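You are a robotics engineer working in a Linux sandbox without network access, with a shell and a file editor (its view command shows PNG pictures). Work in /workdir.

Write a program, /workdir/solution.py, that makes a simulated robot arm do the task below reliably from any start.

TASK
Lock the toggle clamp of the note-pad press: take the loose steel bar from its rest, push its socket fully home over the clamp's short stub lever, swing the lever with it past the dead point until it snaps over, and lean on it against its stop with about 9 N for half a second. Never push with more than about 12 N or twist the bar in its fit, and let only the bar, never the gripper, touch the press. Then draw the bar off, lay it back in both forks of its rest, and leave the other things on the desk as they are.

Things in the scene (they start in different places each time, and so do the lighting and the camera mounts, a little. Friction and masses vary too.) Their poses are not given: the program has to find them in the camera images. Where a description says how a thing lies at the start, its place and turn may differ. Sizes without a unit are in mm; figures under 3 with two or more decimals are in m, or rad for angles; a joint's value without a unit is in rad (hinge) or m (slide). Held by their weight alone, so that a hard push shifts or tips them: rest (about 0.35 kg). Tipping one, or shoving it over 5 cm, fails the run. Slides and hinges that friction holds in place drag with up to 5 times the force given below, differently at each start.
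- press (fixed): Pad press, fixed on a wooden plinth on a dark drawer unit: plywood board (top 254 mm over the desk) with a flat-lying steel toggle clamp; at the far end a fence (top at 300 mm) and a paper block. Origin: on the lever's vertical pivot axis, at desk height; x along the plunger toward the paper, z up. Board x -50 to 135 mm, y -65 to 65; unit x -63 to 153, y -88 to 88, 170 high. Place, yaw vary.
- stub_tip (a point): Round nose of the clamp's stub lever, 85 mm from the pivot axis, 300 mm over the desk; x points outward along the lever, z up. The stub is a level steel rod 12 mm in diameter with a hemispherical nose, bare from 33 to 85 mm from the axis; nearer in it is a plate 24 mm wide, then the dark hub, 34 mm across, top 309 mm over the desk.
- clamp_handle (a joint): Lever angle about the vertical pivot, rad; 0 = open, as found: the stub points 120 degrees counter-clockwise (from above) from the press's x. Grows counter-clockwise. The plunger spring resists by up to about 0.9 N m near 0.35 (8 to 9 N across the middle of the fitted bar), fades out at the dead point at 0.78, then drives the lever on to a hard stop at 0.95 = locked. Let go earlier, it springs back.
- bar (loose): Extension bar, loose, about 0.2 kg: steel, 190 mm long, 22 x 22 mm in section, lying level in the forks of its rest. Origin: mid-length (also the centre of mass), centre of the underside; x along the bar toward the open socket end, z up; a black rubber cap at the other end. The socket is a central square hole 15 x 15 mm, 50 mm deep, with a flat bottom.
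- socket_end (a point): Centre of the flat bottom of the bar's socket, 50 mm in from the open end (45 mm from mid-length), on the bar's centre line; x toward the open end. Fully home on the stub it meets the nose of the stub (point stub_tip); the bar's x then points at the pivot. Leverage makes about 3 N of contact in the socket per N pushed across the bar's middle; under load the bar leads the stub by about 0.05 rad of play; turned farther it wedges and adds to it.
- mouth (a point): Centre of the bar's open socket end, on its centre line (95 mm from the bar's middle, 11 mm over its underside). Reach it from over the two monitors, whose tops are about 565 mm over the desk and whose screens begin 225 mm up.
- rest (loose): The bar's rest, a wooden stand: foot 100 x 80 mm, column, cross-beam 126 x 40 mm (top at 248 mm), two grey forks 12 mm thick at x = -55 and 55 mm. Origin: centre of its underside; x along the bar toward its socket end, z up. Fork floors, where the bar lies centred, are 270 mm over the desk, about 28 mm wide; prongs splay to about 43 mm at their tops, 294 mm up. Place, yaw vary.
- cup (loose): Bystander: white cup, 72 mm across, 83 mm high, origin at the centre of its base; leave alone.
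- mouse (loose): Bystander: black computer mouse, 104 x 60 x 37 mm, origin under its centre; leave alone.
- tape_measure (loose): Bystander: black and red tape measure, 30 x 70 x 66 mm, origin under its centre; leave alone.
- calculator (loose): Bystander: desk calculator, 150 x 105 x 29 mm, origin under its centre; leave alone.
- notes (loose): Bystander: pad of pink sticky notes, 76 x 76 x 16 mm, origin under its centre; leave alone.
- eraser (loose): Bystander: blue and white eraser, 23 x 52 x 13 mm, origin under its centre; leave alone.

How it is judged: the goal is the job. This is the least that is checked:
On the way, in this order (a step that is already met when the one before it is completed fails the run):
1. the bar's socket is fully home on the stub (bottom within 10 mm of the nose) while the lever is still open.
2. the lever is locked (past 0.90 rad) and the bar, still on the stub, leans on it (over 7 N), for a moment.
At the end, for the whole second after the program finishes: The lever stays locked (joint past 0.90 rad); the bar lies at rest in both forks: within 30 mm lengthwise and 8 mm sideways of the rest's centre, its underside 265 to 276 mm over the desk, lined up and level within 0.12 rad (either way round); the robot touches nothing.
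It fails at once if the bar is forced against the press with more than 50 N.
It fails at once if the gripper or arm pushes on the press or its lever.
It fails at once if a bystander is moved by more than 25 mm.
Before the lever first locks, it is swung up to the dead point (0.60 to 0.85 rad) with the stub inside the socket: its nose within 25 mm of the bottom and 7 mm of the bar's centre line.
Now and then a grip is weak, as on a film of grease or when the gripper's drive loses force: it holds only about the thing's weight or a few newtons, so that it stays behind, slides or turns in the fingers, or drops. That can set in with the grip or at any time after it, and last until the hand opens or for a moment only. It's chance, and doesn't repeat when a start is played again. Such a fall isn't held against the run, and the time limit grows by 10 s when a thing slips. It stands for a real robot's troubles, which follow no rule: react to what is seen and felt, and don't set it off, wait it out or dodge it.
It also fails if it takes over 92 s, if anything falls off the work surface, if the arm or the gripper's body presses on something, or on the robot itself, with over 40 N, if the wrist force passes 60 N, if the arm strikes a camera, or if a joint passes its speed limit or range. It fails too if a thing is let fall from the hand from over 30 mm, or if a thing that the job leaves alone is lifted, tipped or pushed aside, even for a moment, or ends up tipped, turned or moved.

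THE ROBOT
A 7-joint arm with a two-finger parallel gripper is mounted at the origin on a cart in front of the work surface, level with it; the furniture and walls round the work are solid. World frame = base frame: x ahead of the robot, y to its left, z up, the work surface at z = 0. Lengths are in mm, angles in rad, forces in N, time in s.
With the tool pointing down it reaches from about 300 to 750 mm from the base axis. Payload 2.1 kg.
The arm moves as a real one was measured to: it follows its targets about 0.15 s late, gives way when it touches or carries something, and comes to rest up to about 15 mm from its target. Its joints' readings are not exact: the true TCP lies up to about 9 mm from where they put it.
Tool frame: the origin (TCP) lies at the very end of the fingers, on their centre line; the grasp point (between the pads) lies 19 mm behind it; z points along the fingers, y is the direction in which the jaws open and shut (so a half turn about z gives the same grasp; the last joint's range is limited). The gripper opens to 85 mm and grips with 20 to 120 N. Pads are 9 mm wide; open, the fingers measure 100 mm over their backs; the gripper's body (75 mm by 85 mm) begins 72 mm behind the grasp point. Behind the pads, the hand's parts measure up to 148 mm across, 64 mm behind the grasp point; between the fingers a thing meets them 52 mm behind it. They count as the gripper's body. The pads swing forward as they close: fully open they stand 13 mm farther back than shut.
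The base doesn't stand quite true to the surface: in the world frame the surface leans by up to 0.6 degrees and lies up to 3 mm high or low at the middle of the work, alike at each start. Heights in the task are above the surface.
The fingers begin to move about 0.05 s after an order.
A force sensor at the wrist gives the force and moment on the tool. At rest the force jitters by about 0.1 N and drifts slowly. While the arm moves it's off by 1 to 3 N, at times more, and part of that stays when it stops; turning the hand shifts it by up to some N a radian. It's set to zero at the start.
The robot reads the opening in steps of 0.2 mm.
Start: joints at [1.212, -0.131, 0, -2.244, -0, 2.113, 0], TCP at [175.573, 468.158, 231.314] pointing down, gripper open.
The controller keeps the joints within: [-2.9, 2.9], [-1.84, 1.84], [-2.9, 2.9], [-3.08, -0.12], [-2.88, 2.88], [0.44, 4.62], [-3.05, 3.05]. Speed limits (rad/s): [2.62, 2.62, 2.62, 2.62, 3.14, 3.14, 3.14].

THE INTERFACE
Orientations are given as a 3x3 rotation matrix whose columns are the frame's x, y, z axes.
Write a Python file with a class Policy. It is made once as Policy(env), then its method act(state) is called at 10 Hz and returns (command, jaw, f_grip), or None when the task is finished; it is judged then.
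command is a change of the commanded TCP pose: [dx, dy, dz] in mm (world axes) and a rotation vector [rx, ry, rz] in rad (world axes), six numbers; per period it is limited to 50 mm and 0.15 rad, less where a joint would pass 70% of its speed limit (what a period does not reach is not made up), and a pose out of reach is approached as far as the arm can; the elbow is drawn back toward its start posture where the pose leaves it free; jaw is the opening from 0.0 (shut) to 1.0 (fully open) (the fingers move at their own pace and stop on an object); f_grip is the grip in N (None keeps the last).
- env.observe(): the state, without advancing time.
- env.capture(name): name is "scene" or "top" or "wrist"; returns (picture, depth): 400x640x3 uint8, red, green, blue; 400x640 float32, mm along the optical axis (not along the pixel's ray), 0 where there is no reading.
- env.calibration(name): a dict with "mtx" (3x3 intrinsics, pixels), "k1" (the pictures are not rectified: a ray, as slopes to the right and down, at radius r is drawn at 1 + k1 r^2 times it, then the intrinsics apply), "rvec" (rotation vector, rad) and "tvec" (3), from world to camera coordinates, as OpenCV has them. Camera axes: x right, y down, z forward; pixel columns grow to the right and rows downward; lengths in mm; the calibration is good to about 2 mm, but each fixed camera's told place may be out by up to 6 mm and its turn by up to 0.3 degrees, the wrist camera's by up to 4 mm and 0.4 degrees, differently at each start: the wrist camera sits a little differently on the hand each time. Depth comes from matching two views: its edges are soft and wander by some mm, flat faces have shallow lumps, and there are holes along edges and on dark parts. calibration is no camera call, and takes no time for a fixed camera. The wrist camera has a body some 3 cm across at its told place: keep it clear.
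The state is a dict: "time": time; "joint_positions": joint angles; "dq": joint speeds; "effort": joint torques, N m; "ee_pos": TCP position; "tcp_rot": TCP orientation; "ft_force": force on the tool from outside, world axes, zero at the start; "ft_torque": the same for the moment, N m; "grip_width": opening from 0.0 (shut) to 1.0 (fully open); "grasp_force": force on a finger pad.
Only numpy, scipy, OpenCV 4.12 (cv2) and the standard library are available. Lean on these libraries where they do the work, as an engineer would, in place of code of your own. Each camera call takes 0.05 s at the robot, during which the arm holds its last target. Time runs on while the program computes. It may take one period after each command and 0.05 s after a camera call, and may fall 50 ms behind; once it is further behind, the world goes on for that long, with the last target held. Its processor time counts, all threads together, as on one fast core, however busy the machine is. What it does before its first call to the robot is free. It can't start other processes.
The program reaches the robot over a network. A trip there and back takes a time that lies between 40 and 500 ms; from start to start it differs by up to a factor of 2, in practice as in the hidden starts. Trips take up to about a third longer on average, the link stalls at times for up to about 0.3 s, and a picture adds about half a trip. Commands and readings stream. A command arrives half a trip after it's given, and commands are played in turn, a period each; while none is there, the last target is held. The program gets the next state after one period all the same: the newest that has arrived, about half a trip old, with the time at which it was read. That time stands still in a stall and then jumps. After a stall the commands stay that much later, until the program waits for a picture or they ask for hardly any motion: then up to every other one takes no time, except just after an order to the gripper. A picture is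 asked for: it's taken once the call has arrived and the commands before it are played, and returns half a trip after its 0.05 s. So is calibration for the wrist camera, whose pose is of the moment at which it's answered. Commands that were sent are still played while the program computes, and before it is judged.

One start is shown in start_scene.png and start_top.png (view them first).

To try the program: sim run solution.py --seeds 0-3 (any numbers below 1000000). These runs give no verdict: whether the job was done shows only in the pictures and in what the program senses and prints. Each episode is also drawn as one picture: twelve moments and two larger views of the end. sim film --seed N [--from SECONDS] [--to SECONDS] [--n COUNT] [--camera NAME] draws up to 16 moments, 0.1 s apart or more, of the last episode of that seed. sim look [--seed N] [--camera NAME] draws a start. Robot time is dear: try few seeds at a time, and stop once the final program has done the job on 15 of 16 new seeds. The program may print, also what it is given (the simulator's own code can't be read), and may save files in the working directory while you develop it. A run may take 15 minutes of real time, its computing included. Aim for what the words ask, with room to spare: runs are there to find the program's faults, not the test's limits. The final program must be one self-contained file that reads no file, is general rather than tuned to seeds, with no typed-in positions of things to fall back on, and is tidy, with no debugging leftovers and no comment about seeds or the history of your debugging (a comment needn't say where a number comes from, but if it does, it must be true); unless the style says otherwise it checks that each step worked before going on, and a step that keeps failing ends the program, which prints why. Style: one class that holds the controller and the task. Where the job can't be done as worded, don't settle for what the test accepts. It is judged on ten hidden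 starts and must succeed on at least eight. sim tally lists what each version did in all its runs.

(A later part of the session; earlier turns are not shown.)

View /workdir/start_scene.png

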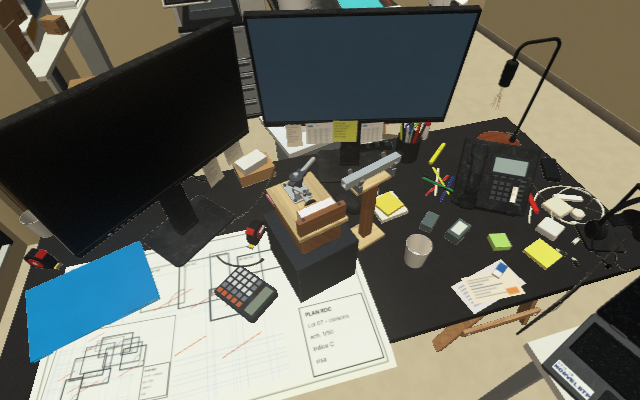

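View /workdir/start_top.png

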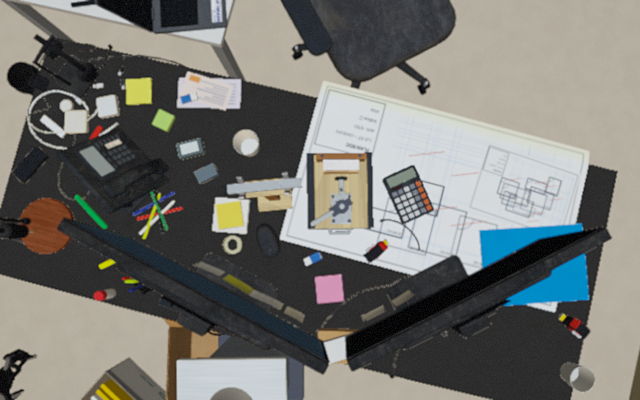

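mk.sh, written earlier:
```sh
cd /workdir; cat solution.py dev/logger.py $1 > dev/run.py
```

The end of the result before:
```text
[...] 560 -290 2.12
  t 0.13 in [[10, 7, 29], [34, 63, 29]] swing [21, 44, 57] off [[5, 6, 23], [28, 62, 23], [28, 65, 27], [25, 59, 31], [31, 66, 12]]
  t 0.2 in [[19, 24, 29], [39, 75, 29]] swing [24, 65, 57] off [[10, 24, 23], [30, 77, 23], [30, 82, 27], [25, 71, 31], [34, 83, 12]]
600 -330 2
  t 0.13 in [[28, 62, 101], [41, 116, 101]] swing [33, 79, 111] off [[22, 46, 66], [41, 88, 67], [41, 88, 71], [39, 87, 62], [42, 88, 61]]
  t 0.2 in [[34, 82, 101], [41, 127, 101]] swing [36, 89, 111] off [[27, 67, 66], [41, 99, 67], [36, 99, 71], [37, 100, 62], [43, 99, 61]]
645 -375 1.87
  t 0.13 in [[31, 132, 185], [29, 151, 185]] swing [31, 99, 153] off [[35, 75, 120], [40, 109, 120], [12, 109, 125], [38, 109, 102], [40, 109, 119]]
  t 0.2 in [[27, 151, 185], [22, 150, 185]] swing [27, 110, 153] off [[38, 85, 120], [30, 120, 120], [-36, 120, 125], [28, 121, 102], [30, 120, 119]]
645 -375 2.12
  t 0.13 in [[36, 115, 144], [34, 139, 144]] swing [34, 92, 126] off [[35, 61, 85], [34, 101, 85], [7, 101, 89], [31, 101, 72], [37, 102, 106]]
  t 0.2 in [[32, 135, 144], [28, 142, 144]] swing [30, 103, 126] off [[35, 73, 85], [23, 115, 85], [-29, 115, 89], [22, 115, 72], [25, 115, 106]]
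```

```bash
cd /workdir; PYTHONPATH=dev python3 - <<'E'
from ed import *
rep("SOCKET_PLAY = 3.0\n","PLAY = ((0, 14, 24, 44), (0.06, 0.09, 0.13, 0.35))    # gaps from home, and the angle the socket allows at each\n")
rep("STAND_OFF = 10.0 ","STAND_OFF = 8.0  ")
rep("HANG_GAP = 20.0 ","SLANT = 0.2                   # cap end up, which also leans the wrist away from the monitors\nHANG_GAP = 20.0 ")
rep("        self.slant = self.slant_until = 0.0\n","        self.entry_slant, self.entry_until = 0.0, 0.1       # slant going on, and the angle up to which it is kept\n        self.exit_turn = np.zeros(2)                         # slant and veer coming off\n")
rep("self.plan_round_prongs()\n","self.plan_entry()\n")
between("    def plan_round_prongs","    def take_and_fit",'''    def plan_entry(self):
        """The bar goes on slanted, as far as the socket's play allows, if the monitors are near or a prong
        of the rest lies under its path. Over a prong it is also gripped higher up."""
        if self.room(self.lever) < 350:
            self.entry_slant = SLANT
        x, y, _ = within(self.lever, within(np.linalg.inv(self.rest), PRONGS)).T
        in_way = (y > -32) & (np.hypot(x, y) < 310)
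        if in_way.any():
            reach = max(np.hypot(x, y)[in_way].min() - BALL_RADIUS, 1)
            self.entry_slant = np.clip((PRONG_OVERLAP + 3) / reach, self.entry_slant, SLANT)
            self.entry_until = np.arctan2(y + 40, x)[in_way].max()
            self.hand = hand_on_bar(SHALLOW_GRIP)

    def plan_exit(self):
        """The bar comes off slanted and, if its cap would meet a monitor, veering to the roomier side."""
        ball = self.lever @ pose(yaw=LOCKED_ANGLE) @ pose((BALL_RADIUS, 0, 0))
        veer = max(np.linspace(-0.3, 0.3, 13), key=lambda v: min(self.room(ball @ pose(yaw=v)), 215) - 10 * abs(v))
        self.exit_turn = np.array([SLANT + abs(veer) / 3, veer])

    def room(self, frame):
        """The free length along a frame's x, up to the top edges of the monitors."""
        x, y, _ = within(frame, self.tall).T
        return x[(x > 0) & (abs(y) < 20)].min(initial=np.inf)

''')
rep("HOME_RADIUS = ","BALL_RADIUS = STUB_LENGTH - STUB_RADIUS    # from the pivot to the centre of the nose\nHOME_RADIUS = ")
rep('''still bears it."""
''','''still bears it."""
        self.plan_exit()
''')
rep("        return self.gap > SOCKET_DEPTH + 2\n","        return True\n")
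between("    def on_stub(","    @property\n    def angle",'''    def on_stub(self, angle, gap=0.0):
        """The bar's pose with the lever at an angle and a gap between nose and socket bottom.
        Slant and veer are turns about the centre of the nose."""
        wanted = (self.entry_slant, 0) if angle < self.entry_until else self.exit_turn * np.clip(gap / 36, 0, 1)
        play = np.interp(gap, *PLAY)
        slant, veer = np.clip(wanted, -play, play)
        shift = np.array([veer, slant]) * np.clip(SOCKET_DEPTH - STUB_RADIUS - gap, 0, None) / 2
        ball = pose((BALL_RADIUS, *shift), np.pi + veer, slant)
        return self.lever @ pose(yaw=angle) @ ball @ pose((BALL_RADIUS - HOME_RADIUS - gap, 0, 0))

''')
rep("np.linalg.norm(self.bar[:3, 3] - self.lever[:3, 3]) - HOME_RADIUS","np.linalg.norm(self.mouth - self.lever[:3, 3]) - STUB_LENGTH + SOCKET_DEPTH")
rep("return np.linalg.norm(self.mouth - self.lever[:3, 3]) < STUB_LENGTH - 8","return self.gap < SOCKET_DEPTH - 8")
between("        ahead = self.on_stub","    def push_along",'''        gap = self.gap - self.under_way()[:3] @ line[:3, 0]
        here, ahead = (self.holding(self.on_stub(angle, g) @ pose((0, *aim))) for g in (gap, gap - advance))
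        correction = self.servo(here)
        give = 0.25 * side_force * (offset * np.sign(side_force) < 6)
        correction[:3] = line[:3, 1:3] @ np.clip(correction[:3] @ line[:3, 1:3] + give, -2.5, 2.5)
        return self.send(twist(ahead, here) + correction)

''')
rep("and not self.slant else 1.0","and not self.entry_slant else 1.0")
rep("0.0 if self.slant else 1.5","0.0 if self.angle < self.entry_until else 1.5")
between("        aim = np.zeros(2)\n        for _ in range(100):","    def turn(",'''        aim, blocked = np.zeros(2), 0
        for _ in range(120):
            left, pull = gap - self.gap + self.under_way()[:3] @ self.bar[:3, 0], -self.push_along()
            blocked = blocked + 1 if pull > 5 else 0
            if left < 1 and self.gap > gap - 3 or blocked > (0 if self.gap > SOCKET_DEPTH else 15):
                break
            yield self.slide(angle, aim, -np.clip(0.5 * (7 - pull), -1, np.clip(0.6 * left, 0.3, 1.6)))
        if self.gap < min(gap - 4, SOCKET_DEPTH - 1):
            raise RuntimeError("something keeps the bar from being drawn off the stub")

''')
rep('''        yield from self.move(self.carrying(self.bar), self.carrying(self.berth()))''','''        yield from self.move(self.raised(self.tool), self.carrying(self.berth()))''')
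rep("self.move(self.carrying(ready), self.holding(ready))","self.move(self.raised(self.holding(ready)), self.holding(ready))")
between("    def carrying(","    def send(",'''    def raised(self, tool, rise=CARRY_RISE):
        """The tool pose moved up or down until the bar's lower end is a rise over the forks' floors."""
        bar = tool @ self.held
        return pose((self.rest[2, 3] + rise + BAR_HALF_LENGTH * abs(bar[2, 0]) - bar[2, 3]) * UP) @ tool

    def carrying(self, bar, rise=CARRY_RISE):
        return self.raised(self.holding(bar), rise)

''')
E
sed -i 's/slant=s.slant/slant=s.entry_slant/; s/plan_round_prongs/plan_entry/g; s/%s.slant,/%s.entry_slant,"room %.0f"%s.room(s.lever),/' dev/logger.py
cat >> dev/logger.py <<'E'
    def plan_exit(s):
        _Base.plan_exit(s); print('exit',s.exit_turn.round(2),'room %.0f'%s.room(s.lever@pose(yaw=.95)))
E
cd dev; cat > t1.py <<'E'
exec(open('off3.py').read().split("for f,e.top")[0])
from k6 import screen
f,e.top,e.st,r=sets[0];p=Policy(e);p.survey()
for d in(-.3,-.05,.3):
    p.held=np.linalg.inv(p.hand)@pose(pitch=d);T=p.holding(np.eye(4));print(d,'hand pitch',pitch_of(T).round(2),'bar',pitch_of(T@p.held).round(2),(T@p.held)[:3,3])
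p.held=np.linalg.inv(p.hand)
from kin import ik,clear2
for x,y,h in [(526,-325,1.9),(530,-290,1.87),(530,-290,2.12),(530,-375,1.87),(530,-375,2.12),(560,-290,1.87),(560,-290,2.12),(600,-330,2),(645,-375,1.87),(645,-375,2.12)]:
    p.lever=pose((x,y,300),h);p.entry_slant=0;p.rest=pose((690,-70,281),-1.5);p.plan_entry();p.plan_exit();o=[]
    for a in(0,.95):
        q=np.array([-0.34,0.42,-0.13,-1.08,0.17,1.37,0.79]);m=[]
        for g in (0,10,20,30,40,50,58,'up'):
            G=p.raised(G) if g=='up' else p.holding(p.on_stub(a,g));B=G@p.held;q=ik(G[:3,3],G[:3,:3],q,0,n=40);c=clear2(q)
            m.append([c[0]+18,c[1]+10,min(screen((B@[-95,s,z,1])) for s in(-11,11) for z in(-11,11))])
        o.append(np.min(m,0).astype(int))
    print(x,y,h,p.entry_slant,p.exit_turn,*o,q[3].round(2))
for g in(0,20,40,58):
    p.exit_turn=np.array([.3,.3]);B=p.on_stub(.95,g);print(g,within(p.lever@pose(yaw=.95),(B@[95,0,0,1])[:3]),within(B,(p.lever@pose(yaw=.95)@[79,0,0,1])[:3]))
E
python3 t1.py
```

```text
-0.3 hand pitch 0.23 bar -0.2 [ 0. -0.  0.]
-0.05 hand pitch 0.18 bar -0.0 [-0.  0. -0.]
0.3 hand pitch 0.03 bar 0.2 [-0. -0. -0.]
526 -325 1.9 0.2 [0.28 0.25] [34 54 50] [19 30  4] -1.81
530 -290 1.87 0.2 [0.3 0.3] [30 47 42] [14 22 -6] -1.84
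530 -290 2.12 0.2 [0.25 0.15] [29 39  3] [13 26  3] -1.89
530 -375 1.87 0 [0.22 0.05] [22 42 83] [27 36 10] -1.76
530 -375 2.12 0.2 [ 0.3 -0.3] [39 66 44] [26 25 13] -1.6
560 -290 1.87 0.2 [0.3 0.3] [36 75 69] [21 46 19] -1.74
560 -290 2.12 0.2 [0.25 0.15] [35 64 29] [21 51 30] -1.79
600 -330 2 0 [0.2 0. ] [ 28  64 100] [34 83 62] -1.64
645 -375 1.87 0 [0.2 0. ] [ 31 134 184] [ 37 101 116] -1.34
645 -375 2.12 0 [0.2 0. ] [ 36 116 144] [35 94 81] -1.31
0 [35. -0.  0.] [51. -0.  0.]
20 [55.31 -1.34 -1.36] [71.31  1.36 -1.34]
40 [75.35 -0.53 -0.58] [91.35  0.57 -0.52]
58 [91.78  3.95  4.14] [109.  -0.  -0.]
```

```bash
cd /workdir; PYTHONPATH=dev python3 - <<'E'
from ed import *
rep("PLAY = ((0, 14, 24, 44), (0.06, 0.09, 0.13, 0.35))  ","PLAY = ((0, 14, 24, 58), (0.06, 0.09, 0.13, 0.5))  ")
between("        veer = max(np.lin","    def room",'''        rooms = {veer: min(self.room(ball @ pose(yaw=veer)), 215) for veer in np.linspace(-0.4, 0.4, 17)}
        veer = max(rooms, key=lambda v: rooms[v] - 10 * abs(v))
        self.exit_turn = np.array([np.interp(rooms[veer], (180, 215), (0.45, SLANT)), veer])

''')
E
cd dev; python3 t1.py | head -13; cd ..;  sh dev/mk.sh; sim run dev/run.py --seeds 18 | grep -v -e run$ -e drawn; python3 dev/sumr.py 1;  python3 dev/show.py - 20 48 3 | grep -v -E "swing" | sed 's/w 1[67].. gf.*//' | cut -c1-160
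```

```text
-0.3 hand pitch 0.23 bar -0.2 [ 0. -0.  0.]
-0.05 hand pitch 0.18 bar -0.0 [-0.  0. -0.]
0.3 hand pitch 0.03 bar 0.2 [-0. -0. -0.]
526 -325 1.9 0.2 [0.44 0.25] [34 54 50] [19 30 11] -1.62
530 -290 1.87 0.2 [0.45 0.4 ] [30 47 42] [14 22  8] -1.69
530 -290 2.12 0.2 [0.43 0.15] [29 39  3] [13 26 11] -1.69
530 -375 1.87 0 [0.31 0.05] [22 42 83] [27 36 12] -1.64
530 -375 2.12 0.2 [ 0.28 -0.35] [39 66 44] [26 25 20] -1.63
560 -290 1.87 0.2 [0.24 0.4 ] [36 75 69] [21 46 27] -1.83
560 -290 2.12 0.2 [0.2  0.15] [35 64 29] [21 51 29] -1.85
600 -330 2 0 [0.2 0. ] [ 28  64 100] [34 83 62] -1.64
645 -375 1.87 0 [0.2 0. ] [ 31 134 184] [ 37 101 116] -1.34
645 -375 2.12 0 [0.2 0. ] [ 36 116 144] [35 94 81] -1.31
seed 18: ran (57.23 s, 0.08 s of it while the program computed)
  peaks (forces smoothed over 0.04 s; joint_speed as a share of its limit): {'wrist_N': 9.55, 'joint_speed': 0.31}
  printed:
    log 250386
    prongs [[170.0, -146.0], [166.0, -196.0], [61.0, -137.0], [57.0, -187.0]] slant 0.20 room 333 back 0.0
    exit [0.35 0.25] room 261
    55.8 bar seen, off by [ 0.442 -1.324  0.439 -0.     0.004  0.004]
    Clamp locked and bar laid back at 55.8 s
250386 T56 piv [ 534. -331.] 1.89 rest [ 655. -171.  288.] -1.33 clr [ 3. 20. 35.] | on: side 1.9 gap -0.7 | sw 10.7s pk 9.0 lean 8.8 |F| 9.3 ang 1.00 gap 4.1 Mz 0.40/0.03 S 34 | off 2.4
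 20.1 move       a -0.129 g  52.9 m [50.26 20.16 30.99] r [-2.91 16.61 10.53] F [-0.36  0.09 -1.96] M [ 0.06 -0.49 -0.12] u [-1.75 -5.04  0.11] 
 20.4 move       a 0.001 g  62.2 m [36.86 -1.16 27.81] r [-0.70 19.33 -1.03] F [-0.52  0.10 -2.17] M [-0.01 -0.56 -0.12] u [ 0.27  0.43 -1.70] 
 20.7 move       a 0.025 g  65.7 m [32.49 -5.06 24.47] r [-0.30 20.38 -2.72] F [-0.11  0.27 -1.52] M [ 0.02 -0.56 -0.12] u [ 0.61  0.58 -5.28] 
 21.0 settle     a 0.043 g  66.3 m [29.11 -8.35  3.67] r [-0.96 21.64 -4.10] F [-0.31 -1.10 -3.42] M [ 0.33 -0.45 -0.24] u [2.00 1.81 0.54] 
 21.3 settle     a 0.022 g  60.9 m [34.25 -4.16  2.29] r [ 0.14 20.19 -2.24] F [-0.40  0.15 -1.64] M [ 0.02 -0.62 -0.13] u [0.54 0.79 0.12] 
 21.6 halt       a 0.013 g  59.1 m [36.01 -2.61  2.86] r [ 0.57 19.67 -1.51] F [-0.09  0.04 -2.07] M [ 0.04 -0.46 -0.13] u [0.00 0.00 0.00] 
 22.0 settle     a 0.012 g  58.7 m [36.40 -2.34  2.24] r [ 0.55 19.73 -1.37] F [-0.13  0.20 -2.03] M [-0.03 -0.47 -0.12] u [0.20 0.53 0.15] 
 22.3 halt       a -0.002 g  56.3 m [38.75  0.17  2.92] r [ 0.61 19.57 -0.03] F [ 0.17  0.08 -2.34] M [ 0.04 -0.38 -0.14] u [0.00 0.00 0.00] 
 22.6 push_on    a -0.004 g  55.8 m [39.21  0.69  2.54] r [ 0.56 19.60  0.26] F [-0.09 -0.10 -0.05] M [ 0.02 -0.03 -0.00] u [ 0.98 -0.22 -0.22] 
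 22.9 push_on    a -0.011 g  54.6 m [40.46  1.93  2.52] r [ 0.57 19.55  0.97] F [-0.20  0.17  0.19] M [-0.05 -0.06  0.02] u [ 1.01 -0.75 -0.08] 
 23.2 push_on    a -0.014 g  50.6 m [44.41  2.37  0.98] r [ 0.57 19.66  1.21] F [ 0.09 -0.05 -0.36] M [ 0.00  0.04 -0.00] u [ 0.35 -0.74  0.14] 
 23.5 push_on    a -0.015 g  48.6 m [46.44  2.61  1.44] r [ 0.73 19.55  1.34] F [-0.50 -0.44  0.06] M [ 0.11 -0.14 -0.03] u [ 0.97 -0.80 -0.30] 
 23.8 push_on    a -0.008 g  46.0 m [49.01  1.22  0.20] r [ 0.60 19.92  0.56] F [-0.02 -0.11  0.38] M [ 0.00 -0.02 -0.01] u [ 1.02 -0.20  0.06] 
 24.1 push_on    a -0.004 g  43.8 m [51.24  0.54 -0.56] r [ 0.26 20.47  0.21] F [-0.19 -0.46  0.02] M [-0.02 -0.03 -0.03] u [ 0.98 -0.20 -0.10] 
 24.4 push_on    a -0.004 g  41.7 m [53.34  0.46 -0.42] r [ 0.28 20.54  0.15] F [-0.27 -0.53  0.05] M [-0.06 -0.07 -0.03] u [ 0.96 -0.24 -0.20] 
 24.7 push_on    a -0.002 g  39.5 m [55.54  0.39 -0.74] r [ 0.15 20.32  0.23] F [ 0.01 -0.39 -0.31] M [-0.01  0.05 -0.04] u [ 0.99 -0.08 -0.05] 
 25.0 push_on    a -0.002 g  36.7 m [58.26  0.41 -1.01] r [ 0.02 20.06  0.30] F [-0.14  0.27 -0.20] M [-0.10  0.03  0.02] u [ 0.99 -0.08 -0.03] 
 25.3 push_on    a -0.002 g  33.7 m [61.29  0.31 -1.42] r [ 0.08 19.99  0.20] F [-0.97  0.13 -0.59] M [-0.05 -0.14  0.01] u [ 1.01 -0.11  0.03] 
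 25.6 push_on    a -0.001 g  30.9 m [64.13  0.11 -1.86] r [ 0.00 19.96  0.07] F [-0.46 -0.10 -0.62] M [0.07 0.01 0.01] u [ 0.89  0.04 -1.28] 
 25.9 push_on    a 0.016 g  28.6 m [66.48 -2.13 -2.27] r [-0.87 19.13 -1.12] F [ 0.07 -0.13 -0.69] M [ 0.08  0.15 -0.00] u [ 0.87  0.86 -1.67] 
 26.2 push_on    a 0.005 g  26.0 m [69.06  0.62 -2.93] r [-1.62 16.95  1.14] F [-0.55 -0.36  0.68] M [ 0.16 -0.15 -0.01] u [ 0.90 -0.38 -0.99] 
 26.5 push_on    a 0.004 g  21.6 m [73.53  1.15 -3.23] r [-0.81 13.61  1.52] F [-0.38 -1.31  0.75] M [ 0.12  0.03 -0.10] u [ 0.95  0.11 -0.87] 
 26.8 push_on    a -0.000 g  19.3 m [75.81  1.02 -2.90] r [ 0.17 10.67  1.04] F [-0.48 -0.72  0.89] M [ 0.06  0.02 -0.05] u [ 1.03 -0.07 -0.19] 
 27.1 push_on    a -0.004 g  16.4 m [78.66  0.82 -2.46] r [0.28 9.44 0.62] F [-0.04 -0.23  0.31] M [ 0.07  0.17 -0.01] u [ 1.01 -0.17 -0.27] 
 27.4 push_on    a -0.001 g  14.2 m [80.90  0.27 -2.31] r [0.10 8.66 0.21] F [-0.01  0.05  0.13] M [-0.01  0.19 -0.01] u [ 1.00  0.04 -0.27] 
 27.7 push_on    a 0.000 g  12.5 m [82.54  0.05 -2.09] r [0.01 8.09 0.07] F [0.23 0.22 0.05] M [-0.04  0.28  0.00] u [ 1.00  0.09 -0.25] 
 28.0 push_on    a 0.005 g  10.4 m [84.64 -0.85 -1.99] r [ 0.10  7.75 -0.66] F [-0.03  0.24  0.03] M [-0.07  0.22  0.02] u [ 1.00  0.38 -0.34] 
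 28.3 push_on    a 0.003 g   8.2 m [86.89 -0.68 -2.73] r [ 0.17  7.35 -0.59] F [ 0.11 -0.14  1.13] M [ 0.04  0.21 -0.01] u [1.07 0.11 0.55] 
 28.6 push_on    a 0.004 g   6.1 m [88.98 -0.86 -2.66] r [ 0.19  6.86 -0.75] F [-0.19  0.04  0.74] M [-0.00  0.15 -0.00] u [1.04 0.26 0.21] 
 28.9 push_on    a 0.005 g   3.9 m [91.21 -1.02 -2.37] r [ 0.10  6.48 -0.88] F [ 0.12 -0.53  0.58] M [ 0.16  0.26 -0.03] u [1.03 0.14 0.02] 
 29.2 push_on    a -0.004 g   0.5 m [94.54  0.10 -2.21] r [-0.08  6.13 -0.02] F [ 0.42 -0.13  0.19] M [ 0.06  0.37 -0.01] u [ 1.01 -0.18  0.11] 
 29.5 push_on    a -0.005 g  -0.6 m [95.71  0.22 -2.16] r [-0.12  6.02  0.06] F [-2.28 -0.23  0.76] M [ 0.03  0.25 -0.02] u [ 1.01 -0.16  0.07] 
 40.7 ease_to    a 0.995 g   2.1 m [93.29  5.22  0.90] r [0.18 0.15 5.50] F [-1.91  8.36  1.24] M [ 0.64  0.15 -0.01] u [-0.25  2.51  0.25] 
 41.0 ease_to    a 0.987 g   1.5 m [93.82  4.52  0.77] r [-0.90  0.43  4.76] F [-3.40  5.32  0.24] M [0.68 0.08 0.21] u [-0.69  2.53  0.18] 
 41.3 ease_to    a 0.973 g   0.5 m [94.66  3.10  1.76] r [-1.61  0.29  3.26] F [-0.98  3.21 -1.46] M [0.64 0.23 0.21] u [-0.18  1.72 -0.53] 
 41.6 ease_to    a 0.960 g  -0.0 m [95.06  1.29  1.60] r [-2.10  0.29  1.36] F [-0.62  2.92 -0.54] M [0.74 0.24 0.20] u [-0.13  1.08 -0.41] 
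 41.9 ease_to    a 0.951 g   0.1 m [94.95  0.27  1.46] r [-1.87  0.18  0.28] F [-0.27  2.47 -0.30] M [0.62 0.19 0.16] u [-0.06  0.51 -0.26] 
 42.2 ease_to    a 0.947 g   0.2 m [94.84 -0.35  1.47] r [-0.78 -0.15 -0.37] F [-0.10  1.79  0.02] M [0.64 0.19 0.18] u [-0.03  0.10 -0.16] 
 42.5 halt       a 0.945 g   0.2 m [94.81 -0.50  1.44] r [-0.42 -0.24 -0.53] F [-0.09  1.37 -0.25] M [0.63 0.18 0.17] u [0.00 0.00 0.00] 
 42.9 slide_off  a 0.945 g  -0.2 m [95.21 -0.52  0.94] r [-0.36  0.27 -0.54] F [-0.20  1.44 -0.25] M [0.62 0.13 0.18] u [-1.70 -0.79  0.93] 
 43.2 slide_off  a 0.950 g   0.6 m [94.39  0.46  0.69] r [-0.09  0.46  0.49] F [ 0.47 -0.20  0.07] M [0.70 0.23 0.03] u [-1.69 -0.84  1.40] 
 43.5 slide_off  a 0.961 g   7.7 m [87.38  2.16 -0.19] r [0.81 3.93 2.26] F [ 0.47  0.14 -1.25] M [0.50 0.24 0.03] u [-1.50 -1.58  0.80] 
 43.8 slide_off  a 0.985 g  10.7 m [84.59  4.33 -2.03] r [0.94 8.16 4.53] F [ 0.10  0.48 -0.71] M [ 0.74 -0.04  0.08] u [-1.41 -0.21  0.42] 
 44.3 slide_off  a 0.995 g  14.8 m [80.60  5.28 -2.76] r [-0.06 10.32  5.57] F [ 0.34  0.81 -0.13] M [ 0.63 -0.00  0.08] u [-1.56 -0.75  0.69] 
 44.6 slide_off  a 1.000 g  16.9 m [78.42  5.56 -2.68] r [-0.14 11.07  5.87] F [ 0.08  1.18 -0.24] M [ 0.63 -0.10  0.13] u [-1.57 -0.26  0.81] 
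 44.9 slide_off  a 1.007 g  21.4 m [74.00  5.99 -2.47] r [-0.24 12.41  6.34] F [-0.09  0.74 -0.85] M [ 0.68 -0.12  0.10] u [-1.46 -1.21  1.90] 
 45.2 slide_off  a 1.022 g  28.5 m [66.91  7.36 -1.25] r [-0.92 14.90  7.85] F [-0.10 -0.45 -2.00] M [ 0.71 -0.06  0.02] u [-0.96 -2.40  2.56] 
 45.5 slide_off  a 1.050 g  36.8 m [59.01 10.83 -0.57] r [-1.65 20.78 11.68] F [-0.73 -0.70 -2.02] M [ 0.78 -0.29  0.01] u [-0.81 -0.57  2.75] 
 45.8 slide_off  a 1.066 g  40.0 m [56.05 12.60 -1.15] r [-1.59 29.32 13.73] F [-0.87 -0.45 -1.75] M [ 0.75 -0.48  0.04] u [-1.29  0.07  1.38] 
 46.1 slide_off  a 1.072 g  43.1 m [52.89 12.56 -1.05] r [-1.68 35.79 13.86] F [-0.49 -0.29 -0.17] M [ 0.76 -0.66  0.04] u [-1.77  0.17 -0.11] 
 46.4 slide_off  a 1.075 g  45.0 m [50.90 12.16 -0.41] r [-1.67 36.68 13.45] F [-0.73 -0.07  0.40] M [ 0.72 -0.84  0.07] u [-1.77  0.18 -0.07] 
 46.7 slide_off  a 1.084 g  47.2 m [48.49 10.83  1.86] r [-1.58 36.50 11.97] F [-0.60 -0.95  0.56] M [ 0.92 -0.84 -0.03] u [-1.90  0.51 -0.32] 
 47.0 move       a 1.067 g  60.9 m [  51.70 -323.28   54.71] r [-22.87  32.10 126.64] F [-0.23 -0.94  0.69] M [1.14 0.31 0.06] u [-0.00  0.03  0.93] 
 47.4 move       a 1.065 g  64.0 m [  50.12 -325.95   55.88] r [-22.86  32.04 126.46] F [ 0.02 -0.97  0.13] M [1.09 0.38 0.04] u [0.19 0.32 7.15] 
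 47.7 move       a 1.070 g  61.9 m [  52.02 -324.02   65.64] r [-22.56  29.56 126.43] F [ 0.07 -0.66 -0.22] M [0.95 0.43 0.05] u [-0.16  0.34  0.78] 
 48.0 move       a 1.071 g  62.3 m [  53.03 -322.19   77.14] r [-22.40  28.05 126.20] F [ 0.48 -0.62  0.51] M [ 0.99  0.54 -0.01] u [-0.52  2.16  0.18]
```

```bash
cd /workdir; PYTHONPATH=dev python3 - <<'E'
from ed import *
between("    def tare(self)","    # ------------------------------------------------------------------ moving",'''    def tare(self):
        """Zero the sensor while the hand touches nothing. It has an offset that turns with the hand,
        which is fitted to the level forces of all such moments, drawn a little toward zero."""
        self.free_readings.append(self.state)
        first = self.free_readings[0]["tcp_rot"]
        turns = [(state["tcp_rot"] - first)[:2] for state in self.free_readings]
        forces = [state["ft_force"][:2] for state in self.free_readings]
        self.tool_bias = np.linalg.lstsq(np.vstack([*turns, 0.07 * np.eye(3)]), np.hstack([*forces, np.zeros(3)]))[0]
        self.wrench_zero = self.wrench

''')
rep('''        self.wrench = np.r_[state["ft_force"] - state["tcp_rot"] @ self.tool_bias, state["ft_torque"]]
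''','''
    @property
    def wrench(self):
        return np.r_[self.state["ft_force"] - self.state["tcp_rot"] @ self.tool_bias, self.state["ft_torque"]]
''')
rep('''        self.time = state["time"]
''','''        self.state, self.time = state, state["time"]
''')
rep("        self.start = self.tool\n","        self.free_readings = [self.state]\n")
rep("        self.fit_force_bias()\n","        self.tare()\n")
rep('''                yield from self.lay_down()
                return False
''','''                yield from self.lay_down()
                return False
        self.tare()
''')
rep('''            self.check_grip()
            if self.slipped:
                yield from self.halt()
''','''            self.check_grip()
            if self.slipped:
''')
rep('''speed=70)
            yield from self.wait(0.1)''','''speed=70)
            yield from self.halt()''')
E
cat solution.py
```

```text
"""Lock the note-pad press with the extension bar, then lay the bar back in its rest.

Units are mm, rad, N, N m and s. Poses are 4x4 matrices. The bar's frame lies at mid-length on
its centre line, x toward the socket, z up.
"""
from collections import deque

import cv2
import numpy as np
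from scipy.interpolate import PchipInterpolator
from scipy.optimize import least_squares
from scipy.spatial.transform import Rotation

PERIOD = 0.1
UP = np.array([0.0, 0.0, 1.0])

# The things
BAR_HALF_LENGTH, BAR_HALF_WIDTH, SOCKET_DEPTH = 95.0, 11.0, 50.0
CAP_END = 93.5                # from mid-length to the far edge of the cap, as the depth shows it
PLAY = ((0, 14, 24, 58), (0.06, 0.09, 0.13, 0.5))    # gaps from home, and the angle the socket allows at each
BAR_REST_HEIGHT = 281.0
PRONGS = np.array([(x, y, 0.0) for x in (-55, 55) for y in (-25, 25)])    # in the resting bar's frame
PRONG_OVERLAP = 5.0           # the prongs' tops stand this much higher than the fitted bar's underside
STUB_LENGTH, STUB_RADIUS, STUB_HEIGHT = 85.0, 6.0, 300.0
STUB_BEARING = np.radians(120)
BOARD_HEIGHT, BOARD_BACK, BOARD_SIDE = 254.0, 50.0, 65.0
PIVOT_OFFSET = 42.5           # from the middle of the board back to the pivot
BALL_RADIUS = STUB_LENGTH - STUB_RADIUS    # from the pivot to the centre of the nose
HOME_RADIUS = STUB_LENGTH + BAR_HALF_LENGTH - SOCKET_DEPTH
LOCKED_ANGLE = 0.95
SLOW_ANGLE = 0.68             # the spring fades from here on, and the loaded arm would run ahead
OVER_ANGLE = 0.88             # the bar's angle at which the lever is surely past its dead point

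# The way the job is done
JAW_SPAN, JAW_OPEN, GRIP_FORCE = 85.0, 42.0, 100.0
HAND_TILT = 0.13              # leaning toward the socket keeps the forearm highest over the monitors
SPARE_TILT = 0.1              # how much more or less the hand may lean
GRIP_DEPTH, SHALLOW_GRIP = 11.0, 7.0    # finger tips below the bar's centre line
CARRY_RISE = 45.0             # bar's centre line over its place in the forks
STAND_OFF = 8.0               # mouth to nose before the bar goes on and after it comes off
SEAT_FORCE, KEEP_FORCE, LEAN_FORCE, MAX_FORCE = 4.0, 1.5, 9.0, 11.0
SLANT = 0.2                   # cap end up, which also leans the wrist away from the monitors
HANG_GAP = 20.0               # this near home the stub bears the bar with little droop
TRIES = 3

# The arm
STIFFNESS = 1.0               # N/mm at the tool, roughly
SENSOR_OFFSET = 305.0         # moments are reported about a point this far behind the TCP

# Servo errors are weighed in units of 1 mm and 0.005 rad
UNIT = np.array([1, 1, 1, 0.005, 0.005, 0.005])


def pose(position=(0, 0, 0), yaw=0.0, pitch=0.0, roll=0.0):
    result = np.eye(4)
    result[:3, :3] = Rotation.from_euler("ZYX", [yaw, pitch, roll]).as_matrix()
    result[:3, 3] = position
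    return result


def heading(frame):
    return np.arctan2(frame[1, 0], frame[0, 0])


def pitch_of(frame):
    return -np.arcsin(frame[2, 0])


def wrap(angle):
    return (angle + np.pi) % (2 * np.pi) - np.pi


def twist(goal, start):
    """The command that leads from one pose to another."""
    turn = Rotation.from_matrix(goal[:3, :3] @ start[:3, :3].T)
    return np.r_[goal[:3, 3] - start[:3, 3], turn.as_rotvec()]


def within(frame, points):
    """The points' coordinates in the frame."""
    return (points - frame[:3, 3]) @ frame[:3, :3]


def dead_zone(value, width):
    return value - np.clip(value, -width, width)


def hand_on_bar(depth):
    return pose((0, 0, -depth), pitch=HAND_TILT, roll=np.pi)


class Policy:
    """The task is a generator that yields one command per period."""

    def __init__(self, env):
        self.env = env
        self.jaw = 1.0
        self.hand = hand_on_bar(GRIP_DEPTH)                  # the tool in the bar's frame, as intended
        self.held = self.gripped = np.linalg.inv(self.hand)  # the bar in the tool's frame: now, and as gripped
        self.entry_slant, self.entry_until = 0.0, 0.1       # slant going on, and the angle up to which it is kept
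        self.exit_turn = np.zeros(2)                         # slant and veer coming off
        self.locked = False
        self.gripping = self.slipped = False
        self.sent = deque([np.zeros(6)] * 10, maxlen=10)
        self.pending = np.zeros(10)
        self.tool_bias, self.wrench_zero = np.zeros(3), np.zeros(6)
        self.trim = np.eye(3)
        self.time = -np.inf
        self.read(env.observe())
        self.free_readings = [self.state]
        self.steps = self.task()

    def act(self, state):
        self.read(state)
        try:
            return next(self.steps, None)
        except RuntimeError as reason:
            print(f"Stopped at {self.time:.1f} s: {reason}")
            return None

    # ------------------------------------------------------------------ the task

    def task(self):
        self.calibrate()
        self.survey()
        yield from self.cross_monitors()
        yield from self.find_stub()
        yield from self.find_bar()
        self.plan_entry()
        yield from self.repeat(self.take_and_fit, "the bar would not go home on the stub")
        yield from self.repeat(self.lock, "the lever would not lock")
        yield from self.repeat(self.draw_off, "the bar would not come off the stub")
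        yield from self.repeat(self.put_back, "the bar would not lie in its forks")
        print(f"Clamp locked and bar laid back at {self.time:.1f} s")

    def repeat(self, step, complaint):
        for _ in range(TRIES):
            if (yield from step()):
                return
        raise RuntimeError(complaint)

    def cross_monitors(self):
        """Rise on the robot's side, swing over the monitors and come down beyond them."""
        goal = self.stub_view(80, 60)
        bearing = np.arctan2(goal[1, 3], goal[0, 3])
        tall = within(pose(yaw=bearing), self.tall)
        in_way = tall[(abs(tall[:, 1]) < 70) & (tall[:, 0] < np.hypot(*goal[:2, 3]))]
        beyond, over = in_way[:, 0].max(initial=300) + 80, np.percentile(tall[:, 2], 98) + 45
        first = np.arctan2(self.tool[1, 3], self.tool[0, 3])
        vias = []
        for share, radius in ((0.3, 400), (0.7, 400), (1.0, beyond)):
            angle = first + share * (bearing - first)
            yaw = heading(self.tool) + share * (heading(goal) - heading(self.tool))
            vias.append(pose((radius * np.cos(angle), radius * np.sin(angle), over), yaw, roll=np.pi))
        yield from self.move(*vias, goal, speed=300)

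    def find_stub(self):
        """Look at the stub twice. The joints' readings put the hand's orientation a little wrong:
        the desk tells the tilt, and the stub's apparent shift between the looks tells the yaw."""
        rough = self.lever[:3, 3]
        yield from self.settle(self.stub_view(80, 60), 4)
        self.tare()
        self.retrim(self.see_desk_tilt())
        self.lever = self.see_stub()
        first_place, first_nose = self.tool[:2, 3], (self.lever @ [STUB_LENGTH, 0, 0, 1])[:2]
        self.rest[:3, 3] += self.lever[:3, 3] - rough

        yield from self.move(self.stub_view(140, 50))
        yield from self.settle(self.stub_view(140, 50), 3)
        self.lever = self.see_stub()
        travel = self.tool[:2, 3] - first_place
        drift = (self.lever @ [STUB_LENGTH, 0, 0, 1])[:2] - first_nose
        yaw = (travel[0] * drift[1] - travel[1] * drift[0]) / (travel @ travel)
        self.retrim(np.clip(yaw, -0.05, 0.05) * UP)
        self.lever = self.see_stub()

    def find_bar(self):
        """Look at the bar from above, its black cap on the camera's side. It has to go back to this place."""
        for _ in range(TRIES):
            view = self.rest @ pose((0, 0, 55)) @ self.hand
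            yield from self.move(view)
            yield from self.settle(view, 4)
            points, shades = self.wrist_cloud()
            bar = self.fit_bar(points, np.linalg.inv(self.tool) @ self.rest, side=25, height=12)
            if bar is None:
                continue
            x, y, z = within(bar, points).T
            top = (abs(y) < 7) & (abs(z - BAR_HALF_WIDTH) < 4)
            end, middle = (np.median(shades[top & (abs(x - place) < 5)]) for place in (-88, -50))
            capped = end < 0.6 * middle
            bar = self.tool @ bar
            self.rest = pose(bar[:3, 3], heading(bar) + (0 if capped else np.pi))
            if capped:
                return
        raise RuntimeError("the wrist camera does not find the bar and its cap")

    def plan_entry(self):
        """The bar goes on slanted, as far as the socket's play allows, if the monitors are near or a prong
        of the rest lies under its path. Over a prong it is also gripped higher up."""
        if self.room(self.lever) < 350:
            self.entry_slant = SLANT
        x, y, _ = within(self.lever, within(np.linalg.inv(self.rest), PRONGS)).T
        in_way = (y > -32) & (np.hypot(x, y) < 310)
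        if in_way.any():
            reach = max(np.hypot(x, y)[in_way].min() - BALL_RADIUS, 1)
            self.entry_slant = np.clip((PRONG_OVERLAP + 3) / reach, self.entry_slant, SLANT)
            self.entry_until = np.arctan2(y + 40, x)[in_way].max()
            self.hand = hand_on_bar(SHALLOW_GRIP)

    def plan_exit(self):
        """The bar comes off slanted and, if its cap would meet a monitor, veering to the roomier side."""
        ball = self.lever @ pose(yaw=LOCKED_ANGLE) @ pose((BALL_RADIUS, 0, 0))
        rooms = {veer: min(self.room(ball @ pose(yaw=veer)), 215) for veer in np.linspace(-0.4, 0.4, 17)}
        veer = max(rooms, key=lambda v: rooms[v] - 10 * abs(v))
        self.exit_turn = np.array([np.interp(rooms[veer], (180, 215), (0.45, SLANT)), veer])

    def room(self, frame):
        """The free length along a frame's x, up to the top edges of the monitors."""
        x, y, _ = within(frame, self.tall).T
        return x[(x > 0) & (abs(y) < 20)].min(initial=np.inf)

    def take_and_fit(self):
        yield from self.repeat(self.take, "the bar keeps slipping as it is lifted")
        ready = self.on_stub(0, SOCKET_DEPTH + STAND_OFF)
        yield from self.move(self.raised(self.holding(ready)), self.holding(ready))
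        yield from self.settle(self.holding(ready), 3)
        self.check_grip()
        if self.grip_usable():
            if (yield from self.seat(0)):
                return True
            yield from self.slide_off(0)
        yield from self.return_to_rest()
        return False

    def take(self):
        """Grip the bar in its forks and lift it, looking whether it comes along."""
        yield from self.grip(self.rest)
        berth = self.berth()
        if np.linalg.norm(berth[:3, 3] - self.bar[:3, 3]) > 5:
            yield from self.move(self.carrying(berth, rise=4), speed=20)
        for rise in (12, CARRY_RISE):
            yield from self.move(self.carrying(berth, rise), speed=70)
            yield from self.halt()
            self.check_grip()
            if self.slipped:
                yield from self.lay_down()
                return False
        self.tare()
        return True

    def seat(self, angle):
        """Push the socket home with a sound grip. If it misses the nose, try to either side."""
        for aim in ((0, 0), (0, 4), (0, -4), (4, 0), (-4, 0)):
            home = yield from self.push_on(angle, aim)
            self.check_grip()
            if home and not self.slipped:
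                self.lever = pose(-self.gap * self.on_stub(angle)[:3, 0]) @ self.lever
                return True
            if self.slipped and self.on_the_stub():
                yield from self.regrip(angle)
            elif not self.grip_usable():
                return False
            elif self.gap > HANG_GAP:
                yield from self.slide_off(angle)
        return False

    def lock(self):
        leaned = yield from self.swing()
        self.locked = self.angle > OVER_ANGLE
        angle = LOCKED_ANGLE if self.locked else 0
        yield from self.ease_to(angle)
        self.check_grip()
        if not self.on_the_stub():
            raise RuntimeError("the bar has come off the stub")
        if self.slipped:
            yield from self.regrip(angle)
            if not leaned and not (yield from self.seat(angle)):
                raise RuntimeError("the bar would not go home again")
        return leaned

    def draw_off(self):
        """Pull the bar off in two stages, so that a slip is seen while the stub still bears it."""
        self.plan_exit()
        for gap in (HANG_GAP - 4, SOCKET_DEPTH + STAND_OFF):
            yield from self.slide_off(LOCKED_ANGLE, gap)
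            self.check_grip()
            if self.slipped and self.on_the_stub():
                yield from self.regrip(LOCKED_ANGLE)
                return False
        return True

    def put_back(self):
        if not self.gripping:
            yield from self.repeat(self.take, "the bar keeps slipping as it is lifted")
        yield from self.return_to_rest()
        yield from self.move(self.rest @ pose((0, 0, 60)) @ self.hand, speed=120)
        yield from self.halt()
        x, y, z, *turn = twist(np.linalg.inv(self.rest) @ self.see_bar(self.rest), np.eye(4))
        return abs(x) < 20 and abs(y) < 6 and abs(z) < 4 and np.linalg.norm(turn) < 0.07

    # ------------------------------------------------------------------ handling the bar

    def grip(self, expected):
        """Close the fingers on the middle of the bar, which lies or hangs about where expected."""
        for _ in range(TRIES):
            yield from self.release()
            if np.linalg.norm(expected[:3, 3] - self.tool[:3, 3]) > 60:
                yield from self.move(pose(30 * UP) @ expected @ self.hand, speed=100)
            yield from self.halt()
            bar = self.see_bar(expected)
            goal = pose(bar[:3, 3], heading(bar), np.clip(pitch_of(bar), -SPARE_TILT, SPARE_TILT)) @ self.hand
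            yield from self.move(goal, speed=50)
            yield from self.settle(goal, 1.2)
            self.jaw = 0.0
            yield from self.wait(0.7)
            if 13 < self.width < 25:    # the fingers flex, so the 22 mm bar reads narrower
                self.held = np.linalg.inv(self.tool) @ bar
                self.check_grip()
                self.gripped, self.gripping, self.slipped = self.held, True, False
                return
        raise RuntimeError("the fingers do not close on the bar")

    def release(self):
        self.jaw, self.gripping = JAW_OPEN / JAW_SPAN, False
        for _ in range(15):
            if self.width > JAW_OPEN - 3:
                return
            yield self.send(np.zeros(6))
        raise RuntimeError("the fingers do not open")

    def regrip(self, angle):
        """Leave the bar hanging on the stub, as far home as it will go, and take it anew."""
        if self.gap > HANG_GAP and self.grip_usable():
            yield from self.push_on(angle)
            self.check_grip()
        yield from self.grip(self.bar)

    def berth(self):
        """Where the bar rises from and sinks into the forks: its place there, drawn back if the
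< truncated lines 340-492 >
...for _ in range(30):
            if abs(self.push_across()[0]) < 1.5 and abs(self.angle - angle) < 0.04:
                break
            yield self.slide(angle, aim, -0.25 * self.push_along())
        yield from self.halt()

    # ------------------------------------------------------------------ seeing

    def cloud(self, name, camera):
        """A camera's depth picture as points in the frame that its calibration refers to."""
        picture, depth = self.env.capture(name)
        self.sent.extend([np.zeros(6)] * 2)
        self.read(self.env.observe())
        rays, turn, place = camera
        return (rays * depth[..., None]) @ turn + place, depth > 0, picture

    def camera(self, name, frame):
        """Pixel rays, orientation and place of a camera, in the given frame."""
        told = self.env.calibration(name)
        pixels = np.mgrid[:640, :400].T.reshape(-1, 1, 2).astype(np.float32)
        slopes = cv2.undistortPoints(pixels, told["mtx"], np.array([told["k1"], 0, 0, 0]))
        rays = np.dstack([slopes.reshape(400, 640, 2), np.ones((400, 640), np.float32)])
        turn = Rotation.from_rotvec(told["rvec"]).as_matrix()
        place = within(frame, -told["tvec"] @ turn)
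        return rays, (turn @ frame[:3, :3]).astype(np.float32), place.astype(np.float32)

    def wrist_cloud(self, reach=200):
        """What the wrist camera sees near the hand: points in the tool frame and their brightness."""
        points, valid, picture = self.cloud("wrist", self.wrist)
        valid &= points[..., 2] < reach
        return points[valid], picture[..., 1][valid]

    def calibrate(self):
        """Centre the wrist camera's view on the open fingers, and time the link."""
        self.wrist = self.camera("wrist", self.tool)
        self.wrist_cloud()
        asked = self.time
        x, y, z = self.wrist_cloud()[0].T
        trip = max(self.time - asked - 0.05, 0) / 1.5
        lag = 1.4 + min(trip, 0.5) / PERIOD
        self.pending = np.clip((lag + 0.5 - np.arange(10)[::-1]) / 2, 0, 1)
        tips = (abs(x) < 25) & (abs(z + 25) < 20) & (abs(abs(y) - 45) < 15)
        self.wrist[2][1] -= (np.percentile(y[tips & (y > 0)], 5) + np.percentile(y[tips & (y < 0)], 95)) / 2

    def survey(self):
        """Find the press and the bar roughly, by their outlines at working height."""
        camera = self.camera("top", np.eye(4))
        for _ in range(TRIES):
            points, valid, _ = self.cloud("top", camera)
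            self.tall = points[valid & (points[..., 2] > 450)]
            raised = cv2.morphologyEx(np.uint8(valid & (abs(points[..., 2] - 280) < 45)), cv2.MORPH_CLOSE, np.ones((3, 3)))
            broad = cv2.morphologyEx(raised, cv2.MORPH_OPEN, cv2.getStructuringElement(cv2.MORPH_ELLIPSE, (27, 27)))
            press, board = self.outline(points, valid, broad, widths=(110, 150))
            if press is None:
                continue
            x, _, z = within(press, board).T
            press = press @ pose(yaw=0 if z[x > 60].mean() > z[x < -60].mean() else np.pi)
            self.lever = press @ pose((-PIVOT_OFFSET, 0, STUB_HEIGHT), STUB_BEARING)
            off_press = (abs(within(press, points)[..., :2]) > [100, 80]).any(axis=-1)
            top = off_press & (abs(points[..., 2] - np.percentile(z, 20) - 36) < 14)
            bar, _ = self.outline(points, valid, raised * top, widths=(10, 75))
            if bar is not None:
                self.rest = bar @ pose(BAR_REST_HEIGHT * UP, np.pi * (bar[:3, 0] @ self.lever[:3, 0] > 0))
                return
        raise RuntimeError("the top camera does not show both the press and the bar")

    def outline(self, points, valid, mask, widths):
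        """The frame and points of the free-standing blob that is as long as press and bar are
        and has the given width; x lies along it."""
        labels = cv2.connectedComponents(mask)[1] * valid
        for label in np.flatnonzero(np.bincount(labels.ravel())[1:] > 200) + 1:
            blob = points[labels == label]
            centre, size, angle = cv2.minAreaRect(blob[:, :2].copy())
            free = np.linalg.norm(self.tall[:, :2] - centre, axis=1).min() > 60
            if free and 140 < max(size) < 220 and widths[0] < min(size) < widths[1]:
                axis = np.radians(angle + 90 * (size[0] < size[1]))
                if min(size) < max(size) / 2:
                    dx, dy, *centre = cv2.fitLine(blob[:, :2].copy(), cv2.DIST_L2, 0, 0.01, 0.01).ravel()
                    axis = np.arctan2(dy, dx)
                return pose((*centre, 0), axis), blob
        return None, None

    def stub_view(self, radius, height):
        return self.lever @ pose((radius, 0, height), np.pi) @ self.hand

    def see_desk_tilt(self):
        """The turn that makes the desk level as the wrist camera sees it."""
        points = within(np.linalg.inv(self.tool), self.wrist_cloud(reach=600)[0][::40])
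        x, y, z = (points[abs(points[:, 2]) < 25] - self.tool[:3, 3] * [1, 1, 0]).T
        plane = least_squares(lambda p: p[0] * x + p[1] * y + p[2] - z, np.zeros(3), loss="cauchy").x
        return np.array([-plane[1], plane[0], 0])

    def see_stub(self):
        """The lever's frame: on the pivot at the stub's height, x along the stub.
        The stub gives the place; the board's two near edges, being longer, give the yaw."""
        points = within(np.linalg.inv(self.tool), self.wrist_cloud()[0])
        points = points[abs(points[:, 2] - 280) < 55]
        x, y, z = within(self.lever, points).T
        board = z[(np.hypot(x, y) < 75) & (abs(z + STUB_HEIGHT - BOARD_HEIGHT) < 20)]
        if len(board) < 200:
            raise RuntimeError("the wrist camera does not find the press")
        lever = self.lever @ pose((0, 0, np.percentile(board, 35) + STUB_HEIGHT - BOARD_HEIGHT))
        for side in (35, 10, 10):
            x, y, z = within(lever, points).T
            rod = (x > 30) & (x < 125) & (abs(y) < side) & (abs(z - STUB_RADIUS) < 6.5)
            if rod.sum() < 200:
                raise RuntimeError("the wrist camera does not find the stub")
            nose = np.percentile(x[rod], 99.7)
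            shank = rod & (x < nose - 5) & (x > nose - 25)
            middle = y[shank].mean()
            crest = np.median(z[shank & (abs(y - middle) < 2.5)])
            tip = lever @ pose((nose, middle, crest - STUB_RADIUS))
            board = tip @ pose((-STUB_LENGTH, 0, BOARD_HEIGHT - STUB_HEIGHT), -STUB_BEARING)
            lever = tip @ pose(yaw=self.fit_board_yaw(within(board, points))) @ pose((-STUB_LENGTH, 0, 0))
        return lever

    @staticmethod
    def fit_board_yaw(points):
        def outside(guess, points):
            x, y, _ = within(pose((*guess[:2], 0), guess[2]), points).T
            return np.maximum(-BOARD_BACK - x, y - BOARD_SIDE)

        rim = points[abs(points[:, 2] + 7) < 4]
        rim = rim[abs(outside(np.zeros(3), rim)) < 10]
        if len(rim) < 50:
            raise RuntimeError("the wrist camera does not find the edges of the press's board")
        return least_squares(outside, np.zeros(3), args=(rim,), loss="cauchy").x[2]

    @staticmethod
    def fit_bar(points, guess, side, height):
        """The bar's pose from its top face and cap end, searched for round a guess; None if not there."""
        x, y, z = (local := within(guess, points)).T
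        near = local[(abs(x) < 140) & (abs(y) < side) & (abs(z - BAR_HALF_WIDTH) < height)]
        if len(near) < 500:
            return None
        line = cv2.fitLine(near[::5].astype(np.float32), cv2.DIST_L1, 0, 0.01, 0.01).ravel()
        dx, dy, dz = line[:3] * np.sign(line[0])
        face = guess @ pose(line[3:], np.arctan2(dy, dx), -np.arcsin(dz))
        for band in (5, 3):
            x, y, z = within(face, points).T
            top = (abs(x) < 140) & (abs(y) < 15) & (abs(z) < band)
            core = top & (abs(y) < 7)
            if core.sum() < 500 or np.ptp(x[core]) < 40:
                return None
            (yaw, shift), (climb, rise) = np.polyfit(x[top], y[top], 1), np.polyfit(x[core], z[core], 1)
            face = face @ pose((0, shift, rise), yaw, -climb)
        if not 18 < np.sqrt(12) * y[top].std() < 26:
            return None
        return face @ pose((np.percentile(x[core], 0.3) + CAP_END, 0, -BAR_HALF_WIDTH))

    def see_bar(self, expected):
        """The pose of the bar where it lies or hangs."""
        for _ in range(TRIES):
            points = self.wrist_cloud()[0]
            bar = self.fit_bar(points, np.linalg.inv(self.tool) @ expected, side=20, height=20)
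            if bar is not None:
                bar = self.tool @ bar
                return pose(bar[:3, 3], heading(bar), pitch_of(bar))
        raise RuntimeError("the bar is not where it was left")

    def check_grip(self):
        """Measure the bar's place in the hand anew, and note if it has moved since it was gripped."""
        for _ in range(TRIES):
            seen = self.fit_bar(self.wrist_cloud()[0], self.held, side=6, height=70)
            if seen is not None:
                self.held = pose((seen[0, 3], 0, seen[2, 3]), 0, pitch_of(seen), np.pi)
                change = twist(self.held, self.gripped)
                self.slipped |= np.linalg.norm(change[:3]) > 2.5 or abs(change[4]) > 0.04
                return
        raise RuntimeError("the bar has dropped out of the hand, and the monitors bar the way to the desk")

    def grip_usable(self):
        change = twist(self.held, np.linalg.inv(self.hand))
        return abs(change[0]) < 20 and abs(change[2]) < 10 and abs(change[4]) < SPARE_TILT + 0.05

    # ------------------------------------------------------------------ feeling

    def read(self, state):
        self.fresh = state["time"] > self.time
        self.state, self.time = state, state["time"]
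        self.tool = np.eye(4)
        self.tool[:3, :3], self.tool[:3, 3] = self.trim @ state["tcp_rot"], state["ee_pos"]
        self.width = state["grip_width"] * JAW_SPAN
        self.slipped |= self.gripping and state["grasp_force"] < GRIP_FORCE / 3

    @property
    def wrench(self):
        return np.r_[self.state["ft_force"] - self.state["tcp_rot"] @ self.tool_bias, self.state["ft_torque"]]

    @property
    def force(self):
        return (self.wrench - self.wrench_zero)[:3]

    @property
    def moment_on_bar(self):
        sensor = (self.tool @ [0, 0, -SENSOR_OFFSET, 1])[:3]
        return (self.wrench - self.wrench_zero)[3:] + np.cross(sensor - self.bar[:3, 3], self.force) / 1000

    def retrim(self, turn):
        turn = Rotation.from_rotvec(turn).as_matrix()
        self.trim = turn @ self.trim
        self.tool[:3, :3] = turn @ self.tool[:3, :3]

    def tare(self):
        """Zero the sensor while the hand touches nothing. It has an offset that turns with the hand,
        which is fitted to the level forces of all such moments, drawn a little toward zero."""
        self.free_readings.append(self.state)
        first = self.free_readings[0]["tcp_rot"]
        turns = [(state["tcp_rot"] - first)[:2] for state in self.free_readings]
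        forces = [state["ft_force"][:2] for state in self.free_readings]
        self.tool_bias = np.linalg.lstsq(np.vstack([*turns, 0.07 * np.eye(3)]), np.hstack([*forces, np.zeros(3)]))[0]
        self.wrench_zero = self.wrench

    # ------------------------------------------------------------------ moving

    @property
    def bar(self):
        return self.tool @ self.held

    def holding(self, bar):
        """The tool pose that brings the held bar to a pose, as far as the hand may lean."""
        excess = dead_zone(twist(self.held, np.linalg.inv(self.hand))[4], SPARE_TILT)
        return bar @ pose(pitch=-excess) @ np.linalg.inv(self.held)

    def raised(self, tool, rise=CARRY_RISE):
        """The tool pose moved up or down until the bar's lower end is a rise over the forks' floors."""
        bar = tool @ self.held
        return pose((self.rest[2, 3] + rise + BAR_HALF_LENGTH * abs(bar[2, 0]) - bar[2, 3]) * UP) @ tool

    def carrying(self, bar, rise=CARRY_RISE):
        return self.raised(self.holding(bar), rise)

    def send(self, command):
        """While the link stalls nothing new is known, so the arm is held."""
        command = command * self.fresh
        self.sent.append(command)
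        return command, self.jaw, GRIP_FORCE

    def wait(self, duration):
        for _ in range(round(duration / PERIOD)):
            yield self.send(np.zeros(6))

    def halt(self):
        """Wait until the commands under way are played and the arm stands still."""
        for count in range(10):
            before = self.tool
            yield self.send(np.zeros(6))
            if count and self.fresh and np.abs(twist(self.tool, before) / UNIT).max() < 0.3:
                return

    def under_way(self):
        """The part of the commands sent that does not show in the state yet."""
        return self.pending @ np.array(self.sent)

    def error(self, goal):
        """What will be left of the way to a goal once the commands under way are played."""
        return twist(goal, self.tool) - self.under_way()

    def servo(self, goal):
        """Correction toward a goal; small errors get extra gain to work through the joints' friction."""
        error = self.error(goal) / UNIT
        return (0.35 * np.clip(error, -6, 6) + 0.3 * np.tanh(2 * error)) * UNIT

    def settle(self, goal, tolerance):
        for _ in range(25):
            if np.abs(np.array([twist(goal, self.tool), self.error(goal) / 1.5]) / UNIT).max() < tolerance:
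                break
            yield self.send(self.servo(goal))
        if np.linalg.norm(twist(goal, self.tool)[:3]) > tolerance + 5:
            raise RuntimeError("the arm does not reach its target")
        yield from self.halt()

    def move(self, *goals, speed=150.0):
        """Follow a smooth path through the goals. Yaw is counted from the arm's own bearing,
        which keeps the last joint within its range."""
        knots = []
        for frame in (self.tool, *goals):
            yaw, pitch, roll = Rotation.from_matrix(frame[:3, :3]).as_euler("ZYX")
            bearing = np.arctan2(frame[1, 3], frame[0, 3])
            knots.append([*frame[:3, 3], bearing + wrap(yaw - bearing), pitch, roll % (2 * np.pi)])
        legs = np.linalg.norm(np.diff(knots, axis=0) * [1, 1, 1, 150, 150, 150], axis=1) + 1e-6
        path = PchipInterpolator(np.r_[0, np.cumsum(legs)] / legs.sum(), knots)
        count = int(1.3 * legs.sum() / speed / PERIOD) + 3
        last = self.tool
        for share in np.arange(1, count + 1) / count:
            point = path(share * share * (3 - 2 * share))
            goal = pose(point[:3], *point[3:])
            while not self.fresh:
                yield self.send(np.zeros(6))
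            yield self.send(twist(goal, last) + (self.servo(last) if speed < 100 else 0.15 * self.error(last)))
            last = goal
```

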